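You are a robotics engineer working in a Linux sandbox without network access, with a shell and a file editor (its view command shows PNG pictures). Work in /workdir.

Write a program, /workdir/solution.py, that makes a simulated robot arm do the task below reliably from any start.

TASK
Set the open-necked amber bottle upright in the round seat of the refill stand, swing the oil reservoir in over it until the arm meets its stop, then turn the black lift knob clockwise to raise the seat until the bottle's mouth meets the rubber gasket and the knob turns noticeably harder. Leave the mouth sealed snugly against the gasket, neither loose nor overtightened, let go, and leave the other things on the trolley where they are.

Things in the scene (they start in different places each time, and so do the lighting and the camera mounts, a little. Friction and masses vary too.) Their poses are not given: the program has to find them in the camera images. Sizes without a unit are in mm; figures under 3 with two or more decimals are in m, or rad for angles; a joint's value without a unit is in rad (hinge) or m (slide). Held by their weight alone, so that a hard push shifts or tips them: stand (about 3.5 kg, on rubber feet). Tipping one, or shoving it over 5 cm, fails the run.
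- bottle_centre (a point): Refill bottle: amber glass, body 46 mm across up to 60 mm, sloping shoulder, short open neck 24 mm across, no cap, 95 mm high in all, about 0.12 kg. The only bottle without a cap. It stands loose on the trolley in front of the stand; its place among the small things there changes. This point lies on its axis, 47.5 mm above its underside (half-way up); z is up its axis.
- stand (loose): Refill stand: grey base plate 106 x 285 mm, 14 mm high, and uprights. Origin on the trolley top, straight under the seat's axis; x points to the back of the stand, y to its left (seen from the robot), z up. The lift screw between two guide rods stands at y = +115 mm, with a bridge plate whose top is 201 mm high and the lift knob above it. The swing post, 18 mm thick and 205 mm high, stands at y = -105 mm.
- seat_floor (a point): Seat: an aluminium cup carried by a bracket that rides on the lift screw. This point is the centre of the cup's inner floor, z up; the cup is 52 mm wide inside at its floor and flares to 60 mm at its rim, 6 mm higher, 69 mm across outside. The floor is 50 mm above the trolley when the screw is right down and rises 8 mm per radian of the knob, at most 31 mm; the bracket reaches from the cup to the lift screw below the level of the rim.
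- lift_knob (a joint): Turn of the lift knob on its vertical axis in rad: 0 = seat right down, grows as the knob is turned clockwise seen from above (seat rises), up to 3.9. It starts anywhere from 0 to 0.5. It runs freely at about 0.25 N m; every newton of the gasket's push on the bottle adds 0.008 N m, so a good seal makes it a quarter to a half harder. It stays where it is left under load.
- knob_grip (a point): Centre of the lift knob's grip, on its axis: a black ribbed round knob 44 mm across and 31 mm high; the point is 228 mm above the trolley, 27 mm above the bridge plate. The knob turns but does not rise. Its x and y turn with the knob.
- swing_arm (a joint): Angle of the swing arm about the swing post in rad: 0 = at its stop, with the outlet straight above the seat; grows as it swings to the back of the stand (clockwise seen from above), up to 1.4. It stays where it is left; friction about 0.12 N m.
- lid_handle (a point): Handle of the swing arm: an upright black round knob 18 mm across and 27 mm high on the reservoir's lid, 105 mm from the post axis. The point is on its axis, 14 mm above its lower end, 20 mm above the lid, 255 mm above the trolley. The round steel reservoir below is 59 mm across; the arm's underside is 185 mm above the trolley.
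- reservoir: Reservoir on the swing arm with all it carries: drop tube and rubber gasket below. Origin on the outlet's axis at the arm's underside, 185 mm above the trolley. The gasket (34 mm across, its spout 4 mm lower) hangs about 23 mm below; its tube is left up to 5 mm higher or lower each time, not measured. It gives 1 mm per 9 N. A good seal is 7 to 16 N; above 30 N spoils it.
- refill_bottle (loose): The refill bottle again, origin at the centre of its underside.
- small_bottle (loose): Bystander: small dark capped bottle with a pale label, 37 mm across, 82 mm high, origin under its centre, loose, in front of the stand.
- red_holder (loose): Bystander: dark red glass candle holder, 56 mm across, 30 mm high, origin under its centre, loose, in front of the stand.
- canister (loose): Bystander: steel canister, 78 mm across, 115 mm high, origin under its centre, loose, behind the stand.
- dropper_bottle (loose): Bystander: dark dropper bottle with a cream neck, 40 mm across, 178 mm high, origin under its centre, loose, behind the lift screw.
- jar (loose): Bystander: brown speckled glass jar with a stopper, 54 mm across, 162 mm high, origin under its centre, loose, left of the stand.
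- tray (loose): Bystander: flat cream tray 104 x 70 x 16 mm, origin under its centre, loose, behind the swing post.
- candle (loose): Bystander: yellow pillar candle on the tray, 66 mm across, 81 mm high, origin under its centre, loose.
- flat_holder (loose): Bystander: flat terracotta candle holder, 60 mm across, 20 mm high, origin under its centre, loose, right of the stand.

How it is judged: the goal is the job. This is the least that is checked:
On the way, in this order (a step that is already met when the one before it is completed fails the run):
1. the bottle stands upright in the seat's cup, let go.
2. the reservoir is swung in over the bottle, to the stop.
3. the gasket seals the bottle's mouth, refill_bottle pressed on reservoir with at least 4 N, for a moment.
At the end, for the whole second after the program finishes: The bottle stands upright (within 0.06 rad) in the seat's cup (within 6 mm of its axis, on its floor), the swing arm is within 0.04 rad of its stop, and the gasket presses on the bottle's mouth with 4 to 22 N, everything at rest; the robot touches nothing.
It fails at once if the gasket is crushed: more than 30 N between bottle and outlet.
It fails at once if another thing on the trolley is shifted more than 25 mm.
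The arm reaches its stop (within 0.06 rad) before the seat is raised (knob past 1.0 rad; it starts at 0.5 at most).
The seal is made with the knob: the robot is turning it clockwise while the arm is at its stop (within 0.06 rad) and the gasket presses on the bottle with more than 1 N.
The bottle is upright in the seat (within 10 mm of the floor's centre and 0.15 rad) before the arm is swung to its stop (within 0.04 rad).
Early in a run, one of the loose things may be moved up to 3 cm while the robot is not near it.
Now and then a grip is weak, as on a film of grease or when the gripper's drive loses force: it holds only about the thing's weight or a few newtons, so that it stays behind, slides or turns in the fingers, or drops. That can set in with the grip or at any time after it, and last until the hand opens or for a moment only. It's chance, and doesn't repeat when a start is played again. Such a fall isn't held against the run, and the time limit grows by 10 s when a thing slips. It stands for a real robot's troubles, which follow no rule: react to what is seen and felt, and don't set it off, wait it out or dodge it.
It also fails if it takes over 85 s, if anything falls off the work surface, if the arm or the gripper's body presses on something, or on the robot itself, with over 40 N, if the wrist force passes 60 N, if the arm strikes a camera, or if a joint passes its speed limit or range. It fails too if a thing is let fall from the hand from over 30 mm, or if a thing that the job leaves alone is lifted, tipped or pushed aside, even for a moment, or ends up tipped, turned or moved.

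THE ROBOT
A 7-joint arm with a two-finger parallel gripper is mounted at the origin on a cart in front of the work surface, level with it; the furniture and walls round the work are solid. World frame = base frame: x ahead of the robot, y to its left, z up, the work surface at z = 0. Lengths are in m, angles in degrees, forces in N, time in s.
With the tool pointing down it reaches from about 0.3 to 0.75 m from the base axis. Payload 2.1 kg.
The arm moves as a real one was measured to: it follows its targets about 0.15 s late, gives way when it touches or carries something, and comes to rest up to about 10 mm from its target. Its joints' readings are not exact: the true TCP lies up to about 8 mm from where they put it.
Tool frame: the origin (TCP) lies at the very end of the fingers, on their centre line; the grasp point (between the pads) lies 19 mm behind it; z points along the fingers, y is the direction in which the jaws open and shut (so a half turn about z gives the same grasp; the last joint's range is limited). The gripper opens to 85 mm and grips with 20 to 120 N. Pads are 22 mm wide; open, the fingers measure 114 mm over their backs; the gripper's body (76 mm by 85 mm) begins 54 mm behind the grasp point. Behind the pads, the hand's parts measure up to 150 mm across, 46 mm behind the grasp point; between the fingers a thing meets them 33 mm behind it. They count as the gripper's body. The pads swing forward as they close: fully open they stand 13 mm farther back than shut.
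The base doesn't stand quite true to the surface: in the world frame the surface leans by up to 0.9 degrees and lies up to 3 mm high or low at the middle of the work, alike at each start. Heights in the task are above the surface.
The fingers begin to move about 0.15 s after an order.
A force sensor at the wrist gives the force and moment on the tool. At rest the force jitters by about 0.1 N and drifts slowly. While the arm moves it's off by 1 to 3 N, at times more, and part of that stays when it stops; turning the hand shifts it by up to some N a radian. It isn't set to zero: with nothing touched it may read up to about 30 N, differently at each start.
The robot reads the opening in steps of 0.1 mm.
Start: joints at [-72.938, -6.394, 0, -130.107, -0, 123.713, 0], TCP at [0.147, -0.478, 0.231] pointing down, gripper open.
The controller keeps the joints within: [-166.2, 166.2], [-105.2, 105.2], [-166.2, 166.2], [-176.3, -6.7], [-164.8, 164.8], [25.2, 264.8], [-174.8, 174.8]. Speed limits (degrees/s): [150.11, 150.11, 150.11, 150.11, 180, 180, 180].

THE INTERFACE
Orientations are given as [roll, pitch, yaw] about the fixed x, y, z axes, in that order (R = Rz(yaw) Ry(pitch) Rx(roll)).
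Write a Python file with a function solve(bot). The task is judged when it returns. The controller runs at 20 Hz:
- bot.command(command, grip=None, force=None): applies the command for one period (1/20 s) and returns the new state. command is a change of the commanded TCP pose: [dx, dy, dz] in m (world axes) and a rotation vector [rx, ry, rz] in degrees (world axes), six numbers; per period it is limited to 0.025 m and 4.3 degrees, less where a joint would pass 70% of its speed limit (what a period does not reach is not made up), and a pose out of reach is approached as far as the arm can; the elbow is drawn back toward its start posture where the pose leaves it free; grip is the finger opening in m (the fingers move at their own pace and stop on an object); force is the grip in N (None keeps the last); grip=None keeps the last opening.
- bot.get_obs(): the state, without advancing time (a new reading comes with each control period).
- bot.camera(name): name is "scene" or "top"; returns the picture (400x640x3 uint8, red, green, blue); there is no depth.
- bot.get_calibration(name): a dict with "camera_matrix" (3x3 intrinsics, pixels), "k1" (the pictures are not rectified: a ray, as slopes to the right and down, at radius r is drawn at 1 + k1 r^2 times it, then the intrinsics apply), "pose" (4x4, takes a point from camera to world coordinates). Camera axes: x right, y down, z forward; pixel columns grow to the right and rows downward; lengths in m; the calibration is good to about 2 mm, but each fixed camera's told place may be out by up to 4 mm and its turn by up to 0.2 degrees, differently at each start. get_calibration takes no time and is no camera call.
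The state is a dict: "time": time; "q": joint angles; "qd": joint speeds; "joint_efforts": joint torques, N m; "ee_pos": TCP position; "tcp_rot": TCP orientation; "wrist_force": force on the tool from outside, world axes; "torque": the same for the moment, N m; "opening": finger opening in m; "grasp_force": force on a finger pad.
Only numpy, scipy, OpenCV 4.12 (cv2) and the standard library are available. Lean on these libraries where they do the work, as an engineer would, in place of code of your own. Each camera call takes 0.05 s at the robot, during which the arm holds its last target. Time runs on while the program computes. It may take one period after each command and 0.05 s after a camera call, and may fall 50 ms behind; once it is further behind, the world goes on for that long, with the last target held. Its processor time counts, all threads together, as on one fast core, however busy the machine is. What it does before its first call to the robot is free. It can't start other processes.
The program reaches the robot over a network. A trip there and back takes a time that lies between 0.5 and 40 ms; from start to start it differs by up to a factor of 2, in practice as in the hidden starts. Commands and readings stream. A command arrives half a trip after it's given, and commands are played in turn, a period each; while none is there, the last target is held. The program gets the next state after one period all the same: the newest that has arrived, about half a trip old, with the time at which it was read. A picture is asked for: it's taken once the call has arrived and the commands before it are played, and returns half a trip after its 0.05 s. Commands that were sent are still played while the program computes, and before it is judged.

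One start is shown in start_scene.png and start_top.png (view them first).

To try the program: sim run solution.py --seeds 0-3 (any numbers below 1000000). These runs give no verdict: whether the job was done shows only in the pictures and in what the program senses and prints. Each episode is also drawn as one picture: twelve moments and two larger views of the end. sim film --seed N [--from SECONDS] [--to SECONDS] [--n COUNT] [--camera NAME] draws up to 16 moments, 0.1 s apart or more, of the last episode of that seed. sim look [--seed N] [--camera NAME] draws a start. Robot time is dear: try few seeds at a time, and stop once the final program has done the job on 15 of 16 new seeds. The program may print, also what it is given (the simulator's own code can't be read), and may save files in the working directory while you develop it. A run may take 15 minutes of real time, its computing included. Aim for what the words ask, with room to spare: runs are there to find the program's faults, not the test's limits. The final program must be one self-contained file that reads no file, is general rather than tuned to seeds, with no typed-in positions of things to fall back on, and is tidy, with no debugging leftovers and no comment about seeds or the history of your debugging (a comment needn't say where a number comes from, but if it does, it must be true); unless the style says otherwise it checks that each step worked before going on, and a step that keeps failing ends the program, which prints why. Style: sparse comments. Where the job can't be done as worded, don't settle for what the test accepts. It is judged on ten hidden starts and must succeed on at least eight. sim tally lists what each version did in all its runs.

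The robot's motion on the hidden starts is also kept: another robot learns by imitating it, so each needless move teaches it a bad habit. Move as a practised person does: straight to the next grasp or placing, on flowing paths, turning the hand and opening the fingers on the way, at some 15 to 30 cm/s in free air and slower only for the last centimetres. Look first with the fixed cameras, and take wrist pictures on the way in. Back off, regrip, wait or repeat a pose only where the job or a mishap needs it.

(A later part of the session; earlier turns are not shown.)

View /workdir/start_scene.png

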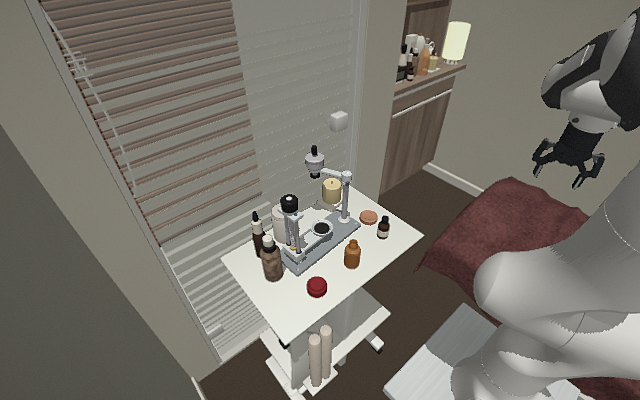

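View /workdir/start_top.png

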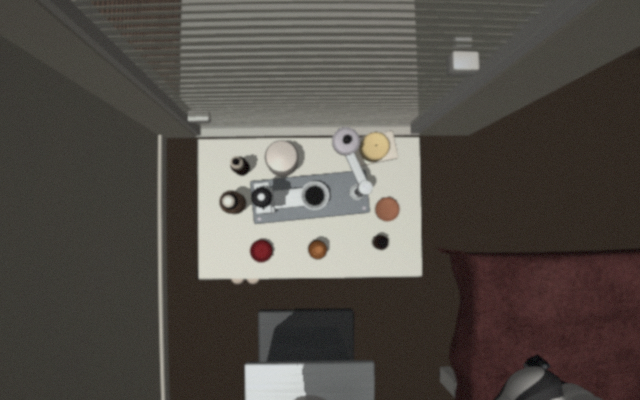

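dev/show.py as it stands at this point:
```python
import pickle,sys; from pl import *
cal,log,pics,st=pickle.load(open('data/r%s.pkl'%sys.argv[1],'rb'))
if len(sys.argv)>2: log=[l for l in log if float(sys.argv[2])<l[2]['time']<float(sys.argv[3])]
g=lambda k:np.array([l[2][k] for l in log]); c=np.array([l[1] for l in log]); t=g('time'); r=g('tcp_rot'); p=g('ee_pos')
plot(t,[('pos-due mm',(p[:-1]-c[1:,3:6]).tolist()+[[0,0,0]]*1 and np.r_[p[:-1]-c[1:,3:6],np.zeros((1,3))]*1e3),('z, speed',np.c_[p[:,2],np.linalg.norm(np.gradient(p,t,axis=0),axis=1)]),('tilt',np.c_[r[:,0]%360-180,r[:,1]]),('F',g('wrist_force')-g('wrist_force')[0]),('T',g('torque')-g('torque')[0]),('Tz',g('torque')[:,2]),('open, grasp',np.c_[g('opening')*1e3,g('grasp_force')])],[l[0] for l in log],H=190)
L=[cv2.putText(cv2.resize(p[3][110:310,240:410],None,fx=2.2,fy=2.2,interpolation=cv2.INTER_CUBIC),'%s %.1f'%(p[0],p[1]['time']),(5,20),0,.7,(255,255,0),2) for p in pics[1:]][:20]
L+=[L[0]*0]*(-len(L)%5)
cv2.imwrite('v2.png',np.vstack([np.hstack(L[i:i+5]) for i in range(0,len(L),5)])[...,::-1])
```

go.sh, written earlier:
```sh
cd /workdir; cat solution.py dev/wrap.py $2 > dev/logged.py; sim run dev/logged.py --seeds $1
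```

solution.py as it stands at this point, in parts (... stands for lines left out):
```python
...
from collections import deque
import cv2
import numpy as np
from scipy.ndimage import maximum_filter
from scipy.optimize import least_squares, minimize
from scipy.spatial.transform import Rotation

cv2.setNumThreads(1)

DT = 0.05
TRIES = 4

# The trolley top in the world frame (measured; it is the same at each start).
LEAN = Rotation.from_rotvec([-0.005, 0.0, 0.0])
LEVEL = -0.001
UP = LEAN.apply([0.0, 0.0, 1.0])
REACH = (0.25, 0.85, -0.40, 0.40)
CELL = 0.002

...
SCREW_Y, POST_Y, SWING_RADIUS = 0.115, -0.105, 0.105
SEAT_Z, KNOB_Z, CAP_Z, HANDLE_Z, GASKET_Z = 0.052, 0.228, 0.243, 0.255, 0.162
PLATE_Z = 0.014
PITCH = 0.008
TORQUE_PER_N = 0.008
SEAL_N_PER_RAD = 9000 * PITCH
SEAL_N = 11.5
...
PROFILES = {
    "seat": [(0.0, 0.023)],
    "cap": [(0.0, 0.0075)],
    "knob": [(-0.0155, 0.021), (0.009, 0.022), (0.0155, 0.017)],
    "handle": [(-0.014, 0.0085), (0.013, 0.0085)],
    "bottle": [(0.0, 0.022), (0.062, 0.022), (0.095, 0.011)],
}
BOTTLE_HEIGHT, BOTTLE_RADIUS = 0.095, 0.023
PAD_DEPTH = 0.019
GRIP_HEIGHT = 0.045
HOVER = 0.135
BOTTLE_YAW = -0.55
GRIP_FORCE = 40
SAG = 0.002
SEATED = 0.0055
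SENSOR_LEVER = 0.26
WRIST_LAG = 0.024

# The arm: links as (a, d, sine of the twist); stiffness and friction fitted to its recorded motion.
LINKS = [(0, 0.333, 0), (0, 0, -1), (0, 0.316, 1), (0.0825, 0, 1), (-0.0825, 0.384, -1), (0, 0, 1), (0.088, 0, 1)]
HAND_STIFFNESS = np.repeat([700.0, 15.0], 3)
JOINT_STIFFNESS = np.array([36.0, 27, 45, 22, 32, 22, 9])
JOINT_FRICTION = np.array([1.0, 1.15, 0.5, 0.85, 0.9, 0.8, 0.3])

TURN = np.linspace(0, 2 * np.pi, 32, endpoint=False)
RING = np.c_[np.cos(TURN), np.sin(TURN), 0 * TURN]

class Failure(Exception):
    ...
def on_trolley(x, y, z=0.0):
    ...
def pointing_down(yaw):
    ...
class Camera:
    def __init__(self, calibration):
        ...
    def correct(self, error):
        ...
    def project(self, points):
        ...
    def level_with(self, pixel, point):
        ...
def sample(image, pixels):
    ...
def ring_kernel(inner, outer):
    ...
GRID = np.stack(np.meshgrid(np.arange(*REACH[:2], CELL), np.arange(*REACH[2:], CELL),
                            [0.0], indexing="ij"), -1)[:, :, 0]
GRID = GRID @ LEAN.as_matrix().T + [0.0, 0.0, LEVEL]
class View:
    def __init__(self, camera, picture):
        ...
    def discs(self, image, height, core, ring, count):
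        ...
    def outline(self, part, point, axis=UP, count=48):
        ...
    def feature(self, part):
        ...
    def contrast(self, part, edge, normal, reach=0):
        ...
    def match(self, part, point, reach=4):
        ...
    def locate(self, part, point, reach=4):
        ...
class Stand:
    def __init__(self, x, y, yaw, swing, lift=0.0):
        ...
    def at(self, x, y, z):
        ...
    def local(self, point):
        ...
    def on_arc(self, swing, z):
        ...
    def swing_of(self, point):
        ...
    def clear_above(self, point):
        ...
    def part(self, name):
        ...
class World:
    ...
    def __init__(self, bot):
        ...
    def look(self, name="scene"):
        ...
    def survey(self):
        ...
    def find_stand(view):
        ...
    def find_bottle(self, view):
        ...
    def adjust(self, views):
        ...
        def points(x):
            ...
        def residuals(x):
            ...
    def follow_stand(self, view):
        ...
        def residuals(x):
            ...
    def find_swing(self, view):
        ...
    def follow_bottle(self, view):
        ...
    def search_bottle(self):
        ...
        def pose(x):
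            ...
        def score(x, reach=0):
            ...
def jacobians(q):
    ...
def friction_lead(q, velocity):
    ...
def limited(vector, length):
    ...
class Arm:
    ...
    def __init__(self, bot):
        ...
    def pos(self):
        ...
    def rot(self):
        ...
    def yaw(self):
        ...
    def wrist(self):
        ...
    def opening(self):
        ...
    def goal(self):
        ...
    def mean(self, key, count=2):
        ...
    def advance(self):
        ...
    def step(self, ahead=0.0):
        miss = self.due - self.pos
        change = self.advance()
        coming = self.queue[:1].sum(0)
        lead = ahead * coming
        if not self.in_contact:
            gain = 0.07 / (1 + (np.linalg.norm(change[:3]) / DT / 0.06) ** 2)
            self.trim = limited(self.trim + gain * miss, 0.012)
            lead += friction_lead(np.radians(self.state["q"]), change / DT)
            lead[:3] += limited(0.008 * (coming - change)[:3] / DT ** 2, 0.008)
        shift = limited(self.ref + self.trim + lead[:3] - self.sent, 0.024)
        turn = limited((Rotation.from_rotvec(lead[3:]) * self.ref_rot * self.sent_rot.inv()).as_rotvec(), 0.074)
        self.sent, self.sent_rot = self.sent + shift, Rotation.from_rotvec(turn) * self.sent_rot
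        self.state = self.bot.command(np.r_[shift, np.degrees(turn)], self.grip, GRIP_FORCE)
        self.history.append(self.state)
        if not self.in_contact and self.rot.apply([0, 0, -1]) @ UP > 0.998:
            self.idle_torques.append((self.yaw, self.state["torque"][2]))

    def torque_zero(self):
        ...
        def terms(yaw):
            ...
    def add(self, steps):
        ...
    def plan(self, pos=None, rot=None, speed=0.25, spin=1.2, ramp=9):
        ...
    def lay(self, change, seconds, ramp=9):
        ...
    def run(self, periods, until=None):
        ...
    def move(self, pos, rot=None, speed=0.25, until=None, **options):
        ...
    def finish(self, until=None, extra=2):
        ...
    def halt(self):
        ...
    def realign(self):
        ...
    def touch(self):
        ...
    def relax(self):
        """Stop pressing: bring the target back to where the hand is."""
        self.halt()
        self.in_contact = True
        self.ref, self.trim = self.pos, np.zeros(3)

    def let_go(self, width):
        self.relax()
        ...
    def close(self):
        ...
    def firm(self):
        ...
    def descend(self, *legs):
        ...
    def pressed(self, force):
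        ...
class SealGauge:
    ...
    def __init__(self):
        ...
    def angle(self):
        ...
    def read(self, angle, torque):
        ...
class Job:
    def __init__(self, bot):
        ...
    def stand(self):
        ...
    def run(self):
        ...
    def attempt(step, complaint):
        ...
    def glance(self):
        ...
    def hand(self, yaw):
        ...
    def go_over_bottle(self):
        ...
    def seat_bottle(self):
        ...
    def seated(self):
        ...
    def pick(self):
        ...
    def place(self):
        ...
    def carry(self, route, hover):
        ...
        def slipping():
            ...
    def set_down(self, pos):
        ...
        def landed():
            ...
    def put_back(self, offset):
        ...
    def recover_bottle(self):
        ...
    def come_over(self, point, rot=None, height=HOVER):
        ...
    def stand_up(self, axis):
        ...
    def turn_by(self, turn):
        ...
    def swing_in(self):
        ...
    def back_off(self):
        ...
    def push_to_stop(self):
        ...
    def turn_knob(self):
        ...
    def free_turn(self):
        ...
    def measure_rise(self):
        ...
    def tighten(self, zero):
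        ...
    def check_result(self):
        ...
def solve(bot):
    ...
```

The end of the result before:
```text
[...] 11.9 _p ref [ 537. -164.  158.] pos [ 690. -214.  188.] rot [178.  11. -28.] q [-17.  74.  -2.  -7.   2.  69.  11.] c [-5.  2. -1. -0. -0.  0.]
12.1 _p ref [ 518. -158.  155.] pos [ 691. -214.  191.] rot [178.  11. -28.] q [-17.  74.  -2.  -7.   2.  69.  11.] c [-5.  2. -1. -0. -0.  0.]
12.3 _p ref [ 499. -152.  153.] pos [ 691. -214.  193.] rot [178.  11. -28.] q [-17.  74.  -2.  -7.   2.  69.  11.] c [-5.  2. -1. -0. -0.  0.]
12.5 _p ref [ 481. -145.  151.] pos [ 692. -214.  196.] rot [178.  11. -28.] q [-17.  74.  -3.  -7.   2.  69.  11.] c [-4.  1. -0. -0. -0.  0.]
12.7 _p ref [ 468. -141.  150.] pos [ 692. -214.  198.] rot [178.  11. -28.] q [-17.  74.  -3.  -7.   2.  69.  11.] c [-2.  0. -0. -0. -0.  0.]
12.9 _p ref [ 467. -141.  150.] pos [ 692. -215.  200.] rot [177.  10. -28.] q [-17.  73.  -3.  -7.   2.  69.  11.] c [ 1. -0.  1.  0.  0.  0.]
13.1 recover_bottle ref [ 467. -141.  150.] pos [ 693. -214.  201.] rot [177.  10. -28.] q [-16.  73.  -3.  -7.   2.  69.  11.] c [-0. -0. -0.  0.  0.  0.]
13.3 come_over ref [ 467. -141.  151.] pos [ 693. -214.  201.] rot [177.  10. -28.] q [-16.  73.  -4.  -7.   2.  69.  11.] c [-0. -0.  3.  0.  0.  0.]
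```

```bash
cd /workdir; python3 - <<'E'
s=open('solution.py').read()
a='''        miss = self.due - self.pos
'''
s=s.replace(a,a+'''        if np.linalg.norm(miss) > 0.06:
            raise Failure("the arm is not following its path")
''')
open('solution.py','w').write(s)
E
cat > dev/f_tip.py <<'E'
_place=Job.place
def _p(self):
    if hasattr(self,'tipped'): return _place(self)
    self.tipped=1; a=self.arm; b=self.world.bottle; sd=np.sign(b[1]); a.move(a.ref+.025*UP,speed=.1)
    a.move(a.goal+[0,-.03*sd,0],pointing_down(-np.pi/2)); a.finish(); b=b+[0,-.04*sd,0]
    r=Rotation.from_rotvec([-.8*sd,0,0])
    a.move(b+r.apply(.045*UP)+.035*UP,r*a.ref_rot,spin=.5); a.finish(); self.set_down(a.ref-.018*UP); a.run(10)
    a.move(a.ref+r.apply(.05*UP)+.03*UP,speed=.1); a.move(b+.15*UP,self.hand(BOTTLE_YAW),spin=.6); a.realign(); return False
Job.place=_p
E
bash dev/go.sh 7 dev/f_tip.py;  bash dev/go.sh 9 dev/f_tip.py
```

```text
seed 7: ran (60.8 s, 0.45 s of it while the program computed)
  peaks (forces smoothed over 0.04 s; joint_speed as a share of its limit): {'wrist_N': 8.51, 'joint_speed': 0.45}
  printed:
    id 27067 3.2 bottle [ 0.  -0.5]; 14.6 bottle None; 14.6 bottle None; 39.8 bottle [-7.1  1.2]; 40.1 bottle [ 0.2 -0. ]; 42.0 bottle [-0.  -3.2]; 44.5 bottle [-0.8  3.4]; 46.2 bottle [2.7 0.5]; 52.7 handle [-1.4  1.5]
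       turned 2.17 push 10.8 mouth(vision) 164.4 mouth(turn) 164.3 gasket 162.5 swing -0.014
seed 7 drawn, picture: /workdir/pics/film_35_7.png
1 run
seed 9: ran (58.14 s, 0.62 s of it while the program computed)
  peaks (forces smoothed over 0.04 s; joint_speed as a share of its limit): {'wrist_N': 7.99, 'joint_speed': 0.41}
  printed:
    id 38660 2.2 bottle [0.2 0.6]; 13.7 bottle None; 13.7 bottle None; 15.8 handle [ 1.2 -1.3]; 39.3 bottle [-2.4  1.7]; 39.6 bottle [0.1 0.1]; 39.6 handle [ 1.2 -1.4]; 41.4 bottle [ 2.1 -0.1]; 44.0 bottle [ 0.  -1.9]; 45.5 bottle [ 2.1 -0. ]
       turned 1.44 push 11.0 mouth(vision) 158.2 mouth(turn) 158.3 gasket 157.8 swing 0.008
seed 9 drawn, picture: /workdir/pics/film_36_9.png
1 run
```

```bash
cd /workdir; sim film --seed 7 --from 17 --to 41 --n 16 --camera scene; sed -n '/^class Job/,$p' solution.py; wc -l solution.py
```

View /workdir/pics/film_35_7.png

```text
picture: /workdir/pics/part_1_7.png
class Job:
    def __init__(self, bot):
        self.world = World(bot)
        self.world.survey()
        self.arm = Arm(bot)
        self.gauge = SealGauge()
        self.rise = 0.0
        self.grip_height = GRIP_HEIGHT
        self.home = self.world.bottle
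        self.handled = False

    @property
    def stand(self):
        return self.world.stand

    def run(self):
        self.go_over_bottle()
        self.attempt(self.seat_bottle, "the bottle could not be set in the seat")
        self.attempt(self.swing_in, "the reservoir would not swing to its stop")
        self.attempt(self.turn_knob, "the knob would not turn to a seal")
        self.arm.move(self.arm.ref + 0.06 * UP, speed=0.2)
        self.arm.finish()
        self.check_result()

    @staticmethod
    def attempt(step, complaint):
        for _ in range(TRIES):
            if step():
                return
        raise Failure(complaint)

    def glance(self):
        """A scene picture in passing: the target runs ahead to bridge the wait for it."""
        self.arm.step(ahead=1.0)
        view = self.world.look()
        self.arm.advance()
        return view

    def hand(self, yaw):
        return pointing_down(self.stand.yaw + yaw)

    def go_over_bottle(self):
        arm, world = self.arm, self.world
        arm.grip = 0.078
        arm.plan(world.bottle + HOVER * UP, self.hand(BOTTLE_YAW), 0.28, ramp=13)
        if self.stand.local(world.bottle)[1] > 0.04:
            # Over this bottle the arm will hide the stand.
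            arm.run(len(arm.queue) - 12, lambda: self.stand.local(arm.ref)[1] > -0.05)
            world.follow_stand(self.glance())
        arm.run(len(arm.queue) - 9)

    def seat_bottle(self):
        if self.pick() and self.place():
            return True
        self.recover_bottle()
        return self.seated()

    def seated(self):
        return np.linalg.norm(self.world.bottle - self.stand.part("seat")) < SEATED

    def pick(self):
        arm, world = self.arm, self.world
        for _ in range(TRIES):
            view, before = self.glance(), world.bottle
            if not world.follow_bottle(view):
                return False
            arm.plan(world.bottle + HOVER * UP, self.hand(BOTTLE_YAW), 0.1, ramp=5)
            arm.step()
            world.follow_stand(view)
            if np.linalg.norm(world.bottle - before) < 0.004:
                break
            arm.run(5)
        if not self.handled:
            self.home, self.handled = world.bottle, True
        arm.run(20, lambda: np.linalg.norm((arm.ref - world.bottle)[:2]) < 0.025)
        arm.descend((world.bottle + 0.064 * UP, 0.17), (world.bottle + self.grip_height * UP, 0.06))
        if (arm.pos - world.bottle) @ UP > 0.07:
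            return False
        if arm.close():
            return True
        if 0.02 < arm.opening < 0.043:
            self.grip_height -= 0.006
        arm.let_go(0.07)
        return False

    def place(self):
        arm, world = self.arm, self.world
        world.follow_bottle(world.look())
        in_hand = arm.rot.inv().apply(world.bottle - SAG * UP - arm.pos)
        offset = arm.ref_rot.apply(in_hand)
        seat = self.stand.part("seat")
        x, y, _ = self.stand.local(world.bottle)
        route = [self.stand.at(x, y, 0.085)]
        if abs(y) > 0.04:
            route = [self.stand.at(x, y, 0.1), self.stand.at(-0.11, 0, 0.098)]
        if not self.carry([p - offset for p in route + [seat + 0.03 * UP]], seat + 0.016 * UP - offset):
            self.put_back(offset)
            return False

        view = self.glance()
        expected = arm.pos + arm.rot.apply(in_hand)
        seen = view.locate("bottle", expected, 6)
        if seen is not None:
            sight = (seen - view.camera.t) / np.linalg.norm((seen - view.camera.t)[:2])
            nearer = (expected - seen)[:2] @ sight[:2]
            # A bottle that looks much nearer has slid down in the fingers.
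            seen = seen + sight * (nearer if nearer > 0.004 else 0.0)
            offset = arm.ref_rot.apply(arm.rot.inv().apply(seen - arm.pos))
        arm.step()
        world.follow_stand(view)
        seat = self.stand.part("seat")
        self.set_down(seat - offset)
        world.bottle = seat
        return world.follow_bottle(world.look()) and self.seated()

    def carry(self, route, hover):
        """Take the bottle along the route and on towards the hover; False if the grip gives."""
        arm, width = self.arm, self.arm.opening

        def slipping():
            return arm.opening < width - 0.002 or not arm.firm()

        for _ in range(TRIES):
            while route and not arm.move(route[0], speed=0.2, until=slipping):
                route = route[1:]
            if not route and not arm.run(4, slipping):
                arm.plan(hover, speed=0.04)
                if not arm.run(8, slipping):
                    return True
            arm.halt()
            arm.run(4)
            if slipping():
                break
            route = route or [hover]
        return False

    def set_down(self, pos):
        """Lower the held bottle towards the hand position until it lands, and let go."""
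        arm = self.arm
        down, moment = arm.pressed(3.5), arm.mean("torque", 4)

        def landed():
            if np.linalg.norm((arm.mean("torque") - moment)[:2]) > 0.15:
                arm.touch()
            return down() or arm.opening < 0.015

        speed = np.clip(4 * np.linalg.norm(arm.goal - pos - 0.012 * UP), 0.03, 0.08)
        if not arm.move(pos + 0.012 * UP, speed=speed, until=landed, ramp=5):
            arm.move(pos - 0.015 * UP, speed=0.022, until=landed, ramp=5)
        arm.let_go(0.064)

    def put_back(self, offset):
        """After a slip: set the bottle down on the nearest clear spot, if it still hangs in the fingers."""
        arm, world = self.arm, self.world
        here = arm.ref + offset
        if np.linalg.norm((here - world.bottle)[:2]) > 0.03:
            x, y, _ = self.stand.local(here)
            world.bottle = self.stand.part("seat") if abs(y) < 0.03 and x > -0.07 else self.home
        across = (world.bottle - here) * [1, 1, 0]
        if arm.opening > 0.018 and np.linalg.norm(across) > 0.01:
            arm.move(arm.ref + min(0.04, 2 * (0.046 - arm.opening)) * UP, speed=0.2)
            arm.move(arm.goal + across, speed=0.15, until=lambda: arm.opening < 0.015)
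            arm.finish()
        if arm.opening > 0.018:
            self.set_down(world.bottle - offset)
        else:
            arm.let_go(0.064)

    def recover_bottle(self):
        """Find the bottle again, stand it up if it has fallen, and bring the hand over it."""
        arm, world = self.arm, self.world
        arm.move(arm.goal + max(HOVER - (arm.goal - world.bottle) @ UP, 0.0) * UP, speed=0.15)
        arm.run(3)
        view = self.glance()
        for spot, tolerance in ((self.stand.part("seat"), SEATED), (self.home, 0.009)):
            seen = view.locate("bottle", spot, 3)
            if seen is not None and np.linalg.norm(seen - spot) < tolerance:
                world.bottle = seen
                return self.come_over(seen)
        for _ in range(TRIES):
            self.come_over(self.stand.at(-0.26, -0.3, 0.08))
            arm.finish()
            axis = world.search_bottle()
            if not self.stand.clear_above(world.bottle + 0.04 * axis):
                raise Failure("the bottle fell where the hand cannot get at it")
            if axis @ UP > 0.9 or self.stand_up(axis):
                return self.come_over(world.bottle)
        raise Failure("the fallen bottle could not be stood up")

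    def come_over(self, point, rot=None, height=HOVER):
        """Bring the hand above the point, keeping in front of the stand's uprights."""
        arm, stand = self.arm, self.stand
        here, there = stand.local(arm.goal), stand.local(point + height * UP)
        route = []
        if np.linalg.norm((there - here)[:2]) > 0.03:
            z = max(here[2], there[2], HOVER)
            route = [(*here[:2], z)] if z - here[2] > 0.02 else []
            route += [(-0.12, y, z) for x, y, _ in (here, there) if x > -0.09]
        for via in route:
            arm.move(stand.at(*via), speed=0.2)
        if arm.grip:
            arm.grip = 0.078
        arm.move(stand.at(*there), rot or self.hand(BOTTLE_YAW))

    def stand_up(self, axis):
        """Lay the fallen bottle on its old spot, grip it at 45 degrees, and right it with a half turn of the hand."""
        arm, world, stand = self.arm, self.world, self.stand
        side = 1 if stand.local(self.home)[1] > 0.04 else -1
        lean = stand.axes @ [-0.5, 0.866 * side, 0.0]
        heading, wanted = np.arctan2(axis[1], axis[0]), np.arctan2(lean[1], lean[0])
        yaw = (heading + np.pi / 2) % np.pi - np.pi / 2
        end_yaw = (yaw + wanted - heading + np.pi) % (2 * np.pi) - np.pi
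        body = world.bottle + 0.04 * axis
        depth = PAD_DEPTH - 0.008

        self.come_over(body, pointing_down(yaw), 0.1)
        arm.grip = 0.066
        arm.finish()
        arm.descend((body - depth * UP, 0.07))
        if not arm.close():
            arm.let_go(0.066)
            return False
        lift = (arm.pos - body) @ UP
        laid = self.home + stand.axes @ [-0.005, 0, BOTTLE_RADIUS]
        self.come_over(laid, pointing_down(yaw), 0.11)
        self.turn_by((end_yaw - yaw) * UP)
        arm.move(laid + (lift + 0.02) * UP, speed=0.12)
        arm.finish()
        if arm.opening < 0.04:
            arm.let_go(0.066)
            return False
        self.set_down(laid + lift * UP)

        # The pads stay on both sides of it while the hand leans over its neck.
        pads = laid + 0.02 * lean + 0.006 * UP
        back = (lean + UP) / np.sqrt(2)
        arm.move(arm.ref + 0.014 * UP, speed=0.1)
        leaning = Rotation.from_rotvec(np.cross(UP, lean) * np.pi / 4) * pointing_down(end_yaw)
        arm.move(pads + 0.005 * back, leaning, spin=0.55)
        arm.realign()
        arm.descend((pads - PAD_DEPTH * back, 0.05))
        held = arm.close()
        if held:
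            base = arm.ref_rot.inv().apply(laid - 0.04 * lean - arm.pos)
            arm.move(arm.ref + 0.1 * UP, speed=0.15)
            self.turn_by(np.pi * np.sign(arm.wrist) * back)
            pos = self.home - arm.ref_rot.apply(base)
            arm.move(pos + 0.03 * UP, speed=0.12)
            arm.realign()
            self.set_down(pos)
        else:
            arm.let_go(0.064)
        arm.grip = 0.078
        arm.move(arm.ref + 0.06 * back + 0.04 * UP, speed=0.12)
        arm.move(self.home + 0.16 * UP, self.hand(BOTTLE_YAW), spin=0.8)
        arm.realign()
        world.bottle = self.home
        return held and world.follow_bottle(world.look())

    def turn_by(self, turn):
        self.arm.run(len(self.arm.queue) - 3)
        self.arm.lay(np.r_[0, 0, 0, turn], np.linalg.norm(turn) / 1.2)
        self.arm.finish(extra=0)

    def swing_in(self):
        arm, world = self.arm, self.world
        x, y, z = self.stand.local(arm.goal)
        periods = arm.plan(self.stand.at(x, y, 0.292), speed=0.26)
        waited = int(max(0.18 - z, 0) / 0.26 / DT)
        arm.run(waited + 2)
        arm.grip = 0.064
        arm.plan(rot=self.hand(np.pi / 2 - self.stand.swing))
        arm.run(periods - waited - 2)
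        stand = self.stand
        arm.move(stand.on_arc(stand.swing, 0.292), speed=0.2)
        arm.run(2)
        bump = arm.pressed(5.0)
        if arm.move(stand.on_arc(stand.swing, 0.249), speed=0.11, until=bump) or arm.run(5, bump):
            return self.back_off()
        arm.grip = 0.028
        if arm.run(3, bump):
            return self.back_off()
        felt = self.push_to_stop()
        arm.let_go(0.046)

        arm.move(arm.ref + 0.044 * UP, speed=0.18)
        arm.grip = 0.08
        arm.move(stand.at(0, SCREW_Y, 0.28), self.hand(np.pi / 2), speed=0.22)
        arm.run(1)
        bump = arm.pressed(5.0)
        if arm.move(stand.at(0, SCREW_Y, 0.217), speed=0.12, until=bump) or arm.finish(bump, extra=0):
            stand.swing = 0.0
            return self.back_off()
        swing = world.find_swing(world.look())
        if swing is not None or felt:
            stand.swing = swing or 0.0
        return stand.swing < 0.03

    def back_off(self):
        arm = self.arm
        arm.move(arm.pos + 0.05 * UP, speed=0.15)
        arm.finish()
        self.world.follow_stand(self.world.look())
        return False

    def push_to_stop(self):
        """Lead the handle round between the pads; True once the stop is felt."""
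        arm, stand = self.arm, self.stand
        zero = arm.mean("torque", 4)
        swings, rate = [stand.swing], 0.0
        while swings[-1] > -0.24:
            rate = min(rate + 0.2, 1.4, max(0.25, 3.5 * (swings[-1] - 0.01)))
            swings.append(swings[-1] - rate * DT)
        arm.add(np.diff([np.r_[stand.on_arc(a, 0), -a * UP] for a in swings], axis=0))
        pushes = []
        for swing in swings[1:]:
            arm.step()
            push = (zero - arm.mean("torque")) @ arm.rot.apply([1, 0, 0]) / SENSOR_LEVER
            harder = push - np.median(pushes[-8:] or [1.2])
            if swing > 0.1:
                pushes.append(push)
                if push > 7.0:
                    return False
            else:
                arm.touch()
                if harder > 2.0:
                    return True
        return False

    def turn_knob(self):
        arm = self.arm
        if arm.wrist > 1.5:
            self.turn_by(2.0 * UP)
        zero = arm.torque_zero()
        arm.touch()
        sealed = arm.close() and self.tighten(zero)
        arm.let_go(0.072)
        if not sealed:
            self.measure_rise()
            if self.free_turn() > 0.5:
                self.gauge = SealGauge()
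        return sealed

    def free_turn(self):
        """How far the knob can turn before the mouth may meet even the lowest gasket."""
        return (GASKET_Z - 0.006 - BOTTLE_HEIGHT - SEAT_Z - self.stand.lift - self.rise) / PITCH

    def measure_rise(self):
        view = self.world.look()
        pixel = view.match("bottle", self.world.bottle + self.rise * UP, 7)
        if pixel is None:
            raise Failure("the bottle is no longer upright in the seat")
        low, high = view.camera.project(self.world.bottle + np.outer([0.0, 0.02], UP))
        self.rise = 0.02 * (pixel - low) @ (high - low) / np.sum((high - low) ** 2)

    def tighten(self, zero):
        """Turn the gripped knob; True at a snug seal, False if it slips or the wrist runs out."""
        arm, gauge = self.arm, self.gauge
        origin, fast = arm.wrist - gauge.angle, self.free_turn() - 0.15
        start = sent = contact = gauge.angle
        rate = 0.0
        for _ in range(400):
            rate = min(rate + 0.2, 0.8 if sent - start < fast else 0.4)
            change = rate * DT
            if gauge.push:
                left = (SEAL_N - gauge.push) / SEAL_N_PER_RAD
                if left < 0.012:
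                    return True
                change = np.clip(gauge.angle + left + WRIST_LAG - sent, -0.01, change)
            else:
                contact = gauge.angle
            if not arm.firm() or arm.wrist > 2.8 or gauge.angle > contact + 0.22:
                return gauge.push > 8.0
            sent += change
            # The target drifts to the hand, so that the knob's own axis guides it.
            arm.add([np.r_[0.15 * (arm.pos - arm.sent), -change * UP]])
            arm.step()
            angle, torque = arm.wrist - origin, arm.state["torque"][2] - zero(arm.yaw)
            if angle - start < 0.025:
                continue
            if torque < max(0.1, (gauge.free or 0.0) - 0.05):
                return gauge.push > 8.0
            gauge.read(angle, torque)
        return False

    def check_result(self):
        self.measure_rise()
        mouth = SEAT_Z + self.stand.lift + self.rise + BOTTLE_HEIGHT
        if abs(mouth - GASKET_Z - 0.001) > 0.008:
            raise Failure(f"the knob turned harder, but the mouth is {mouth * 1000:.0f} mm up, not at the gasket")


def solve(bot):
    try:
        Job(bot).run()
    except Failure as failure:
        print("Stopped:", failure)
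977 solution.py
```

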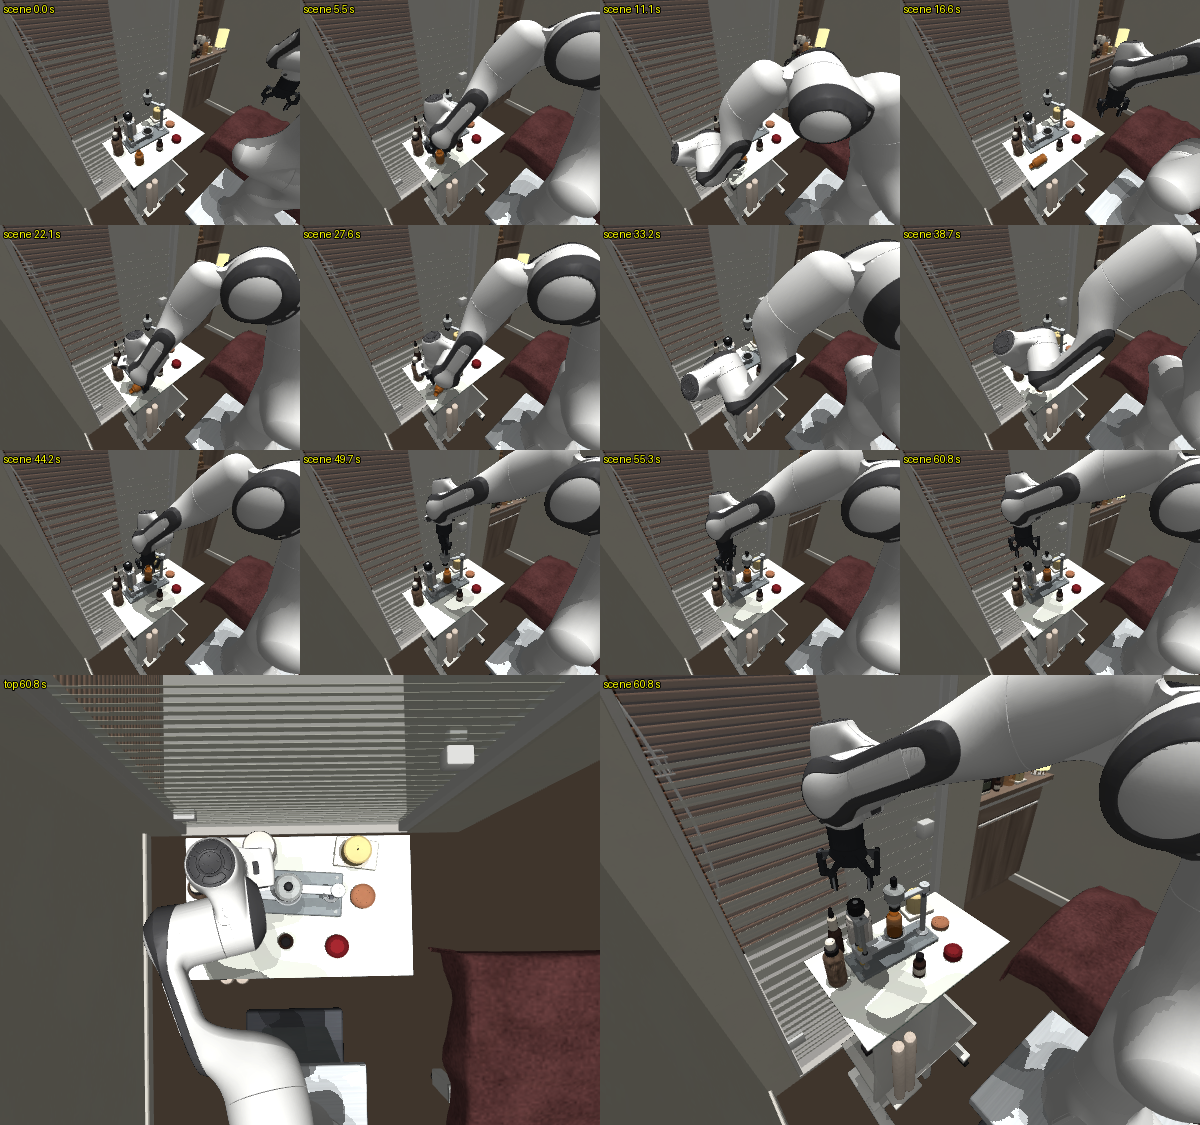

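```bash
cd /workdir; python3 - <<'E'
s=open('solution.py').read()
def rep(a,b):
    global s
    assert s.count(a)==1,(s.count(a),a); s=s.replace(a,b)
def between(a,b,new):
    global s
    i=s.index(a); j=s.index(b,i); s=s[:i]+new+s[j:]
rep("rot or self.hand(BOTTLE_YAW))","self.hand(BOTTLE_YAW) if rot is None else rot)")
rep('''        self.ref, self.trim = self.pos, np.zeros(3)
''','''        self.ref, self.trim = self.pos, np.zeros(3)
        twist = (self.rot * self.ref_rot.inv()).as_rotvec() @ UP
        self.ref_rot = Rotation.from_rotvec(twist * UP) * self.ref_rot
''')
between("        self.recover_bottle()\n","    def pick",'''        self.recover_bottle()
        return self.near_seat() and self.seen_seated()

    def near_seat(self):
        return np.linalg.norm(self.world.bottle - self.stand.part("seat")) < SEATED

    def seen_seated(self):
        self.world.bottle = self.stand.part("seat")
        return self.world.follow_bottle(self.world.look()) and self.near_seat()

''')
rep('''        seat = self.stand.part("seat")
        self.set_down(seat - offset)
        world.bottle = seat
        return world.follow_bottle(world.look()) and self.seated()''','''        self.set_down(self.stand.part("seat") - offset)
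        return self.seen_seated()''')
rep("if push > 7.0:","if harder > 5.0:")
between("        for _ in range(TRIES):\n            if step():","    def glance",'''        for number in range(1, TRIES + 1):
            if step():
                return
            print(f"Try {number}: {complaint}")
        raise Failure(complaint)

''')
rep('"the bottle could not be set in the seat"','"the bottle was not set in the seat"')
rep('"the reservoir would not swing to its stop"','"the reservoir did not reach its stop"')
rep('"the knob would not turn to a seal"','"the knob was not turned to a seal"')
between("    def swing_in","    def back_off",'''    def swing_in(self):
        """Ends with the fingers round the knob, where the handle is in plain sight again."""
        if not self.reach_handle():
            return self.back_off()
        felt = self.push_to_stop()
        self.arm.let_go(0.046)
        if not self.reach_knob():
            self.stand.swing = 0.0 if felt else self.stand.swing
            return self.back_off()
        swing = self.world.find_swing(self.world.look())
        if swing is not None or felt:
            self.stand.swing = swing or 0.0
        return self.stand.swing < 0.03

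    def reach_handle(self):
        arm, stand = self.arm, self.stand
        x, y, z = stand.local(arm.goal)
        periods = arm.plan(stand.at(x, y, 0.292), speed=0.26)
        until_clear = int(max(0.18 - z, 0) / 0.26 / DT) + 2
        arm.run(until_clear)
        arm.grip = 0.064
        arm.plan(rot=self.hand(np.pi / 2 - stand.swing))
        arm.run(periods - until_clear)
        arm.move(stand.on_arc(stand.swing, 0.292), speed=0.2)
        arm.run(2)
        bump = arm.pressed(5.0)
        if arm.move(stand.on_arc(stand.swing, HANDLE_Z - 0.006), speed=0.11, until=bump) or arm.run(5, bump):
            return False
        arm.grip = 0.028
        return not arm.run(3, bump)

    def reach_knob(self):
        arm, stand = self.arm, self.stand
        arm.move(arm.ref + 0.044 * UP, speed=0.18)
        arm.grip = 0.08
        arm.move(stand.at(0, SCREW_Y, 0.28), self.hand(np.pi / 2), speed=0.22)
        arm.run(1)
        bump = arm.pressed(5.0)
        return not (arm.move(stand.part("knob") - 0.011 * UP, speed=0.12, until=bump) or arm.finish(bump, 0))

''')
rep('''        arm = self.arm
        arm.move(arm.pos + 0.05 * UP, speed=0.15)''','''        arm = self.arm
        arm.halt()
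        arm.move(arm.pos + 0.05 * UP, speed=0.15)''')
rep('''mm up, not at the gasket")
''','''mm up, not at the gasket")
        print(f"Sealed with about {self.gauge.push:.0f} N; the mouth is {mouth * 1000:.0f} mm up, "
              f"the swing arm at {self.stand.swing:.3f} rad.")
''')
rep('"""Lay the fallen bottle on its old spot, grip it at 45 degrees, and right it with a half turn of the hand."""','"""Lay the fallen bottle on its old spot, grip it at 45 degrees, and right it with a half turn."""')
rep("LINKS = [(0, 0.333, 0), (0, 0, -1), (0, 0.316, 1), (0.0825, 0, 1), (-0.0825, 0.384, -1), (0, 0, 1), (0.088, 0, 1)]","LINKS = [(0, 0.333, 0), (0, 0, -1), (0, 0.316, 1), (0.0825, 0, 1),\n         (-0.0825, 0.384, -1), (0, 0, 1), (0.088, 0, 1)]")
rep("# The trolley top in the world frame (measured; it is the same at each start).","# The trolley top in the world frame, as measured with the two cameras.")
open('solution.py','w').write(s)
E
cat > dev/f_knob.py <<'E'
def _fault(s,t,g):
    G=s.job.gauge; d=s.__dict__.setdefault('done',set())
    if t=='tighten':
        for k,c in (('a',G.angle>1.0),('b',G.push>3.1)):
            if c and k not in d: d.add(k); s.n=4
    if getattr(s,'n',0)>0: s.n-=1; return max(g,.046)
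    return g
E
cat > dev/f_knob2.py <<'E'
def _fault(s,t,g):
    G=s.job.gauge
    if t=='tighten' and not hasattr(s,'n') and G.angle>CONTACT-.1: s.n=5
    if getattr(s,'n',0)>0: s.n-=1; return max(g,.046)
    return g
CONTACT=1.65
E
bash dev/go.sh 102 dev/f_knob.py; bash dev/go.sh 4 dev/f_knob2.py; python3 dev/show.py 77066 14 30; sed -n 1,62p solution.py
```

View /workdir/v.png

```text
seed 102: ran (22.17 s, 0.17 s of it while the program computed)
  peaks (forces smoothed over 0.04 s; joint_speed as a share of its limit): {'wrist_N': 8.89, 'joint_speed': 0.42}
  printed:
    Try 1: the knob was not turned to a seal
    Sealed with about 8 N; the mouth is 159 mm up, the swing arm at 0.002 rad.
    id 22775 2.6 bottle [ 0.7 -0.1]; 4.5 bottle [-1.  -1.5]; 6.3 bottle [1.1 0.1]; 7.9 bottle [1.6 0.4]
       turned 1.85 push 8.5 mouth(vision) 159.0 mouth(turn) 160.0 gasket 157.8 swing 0.002
seed 102 drawn, picture: /workdir/pics/film_37_102.png
1 run
seed 4: ran (23.77 s, 0.09 s of it while the program computed)
  peaks (forces smoothed over 0.04 s; joint_speed as a share of its limit): {'wrist_N': 7.84, 'joint_speed': 0.42}
  printed:
    Try 1: the knob was not turned to a seal
    Sealed with about 11 N; the mouth is 162 mm up, the swing arm at -0.001 rad.
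    id 77066 2.2 bottle [ 0.2 -0.7]; 4.1 bottle [-3.9 -4.1]; 6.8 bottle [ 3.8 -0.5]; 8.4 bottle [ 2.  -1.8]
       turned 1.79 push 10.7 mouth(vision) 162.1 mouth(turn) 162.1 gasket 162.9 swing -0.001
seed 4 drawn, picture: /workdir/pics/film_38_4.png
1 run
"""Seat the amber bottle, swing the reservoir in over it and seal it with the lift knob."""
from collections import deque

import cv2
import numpy as np
from scipy.ndimage import maximum_filter
from scipy.optimize import least_squares, minimize
from scipy.spatial.transform import Rotation

cv2.setNumThreads(1)

DT = 0.05
TRIES = 4

# The trolley top in the world frame, as measured with the two cameras.
LEAN = Rotation.from_rotvec([-0.005, 0.0, 0.0])
LEVEL = -0.001
UP = LEAN.apply([0.0, 0.0, 1.0])
REACH = (0.25, 0.85, -0.40, 0.40)
CELL = 0.002

# The stand, in its own frame.
SCREW_Y, POST_Y, SWING_RADIUS = 0.115, -0.105, 0.105
SEAT_Z, KNOB_Z, CAP_Z, HANDLE_Z, GASKET_Z = 0.052, 0.228, 0.243, 0.255, 0.162
PLATE_Z = 0.014
PITCH = 0.008
TORQUE_PER_N = 0.008
SEAL_N_PER_RAD = 9000 * PITCH
SEAL_N = 11.5

# Convex outlines, as (height, radius) about each part's reference point.
PROFILES = {
    "seat": [(0.0, 0.023)],
    "cap": [(0.0, 0.0075)],
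    "knob": [(-0.0155, 0.021), (0.009, 0.022), (0.0155, 0.017)],
    "handle": [(-0.014, 0.0085), (0.013, 0.0085)],
    "bottle": [(0.0, 0.022), (0.062, 0.022), (0.095, 0.011)],
}
BOTTLE_HEIGHT, BOTTLE_RADIUS = 0.095, 0.023
PAD_DEPTH = 0.019
GRIP_HEIGHT = 0.045
HOVER = 0.135
BOTTLE_YAW = -0.55
GRIP_FORCE = 40
SAG = 0.002
SEATED = 0.0055
SENSOR_LEVER = 0.26
WRIST_LAG = 0.024

# The arm: links as (a, d, sine of the twist); stiffness and friction fitted to its recorded motion.
LINKS = [(0, 0.333, 0), (0, 0, -1), (0, 0.316, 1), (0.0825, 0, 1),
         (-0.0825, 0.384, -1), (0, 0, 1), (0.088, 0, 1)]
HAND_STIFFNESS = np.repeat([700.0, 15.0], 3)
JOINT_STIFFNESS = np.array([36.0, 27, 45, 22, 32, 22, 9])
JOINT_FRICTION = np.array([1.0, 1.15, 0.5, 0.85, 0.9, 0.8, 0.3])

TURN = np.linspace(0, 2 * np.pi, 32, endpoint=False)
RING = np.c_[np.cos(TURN), np.sin(TURN), 0 * TURN]


class Failure(Exception):
    pass
```

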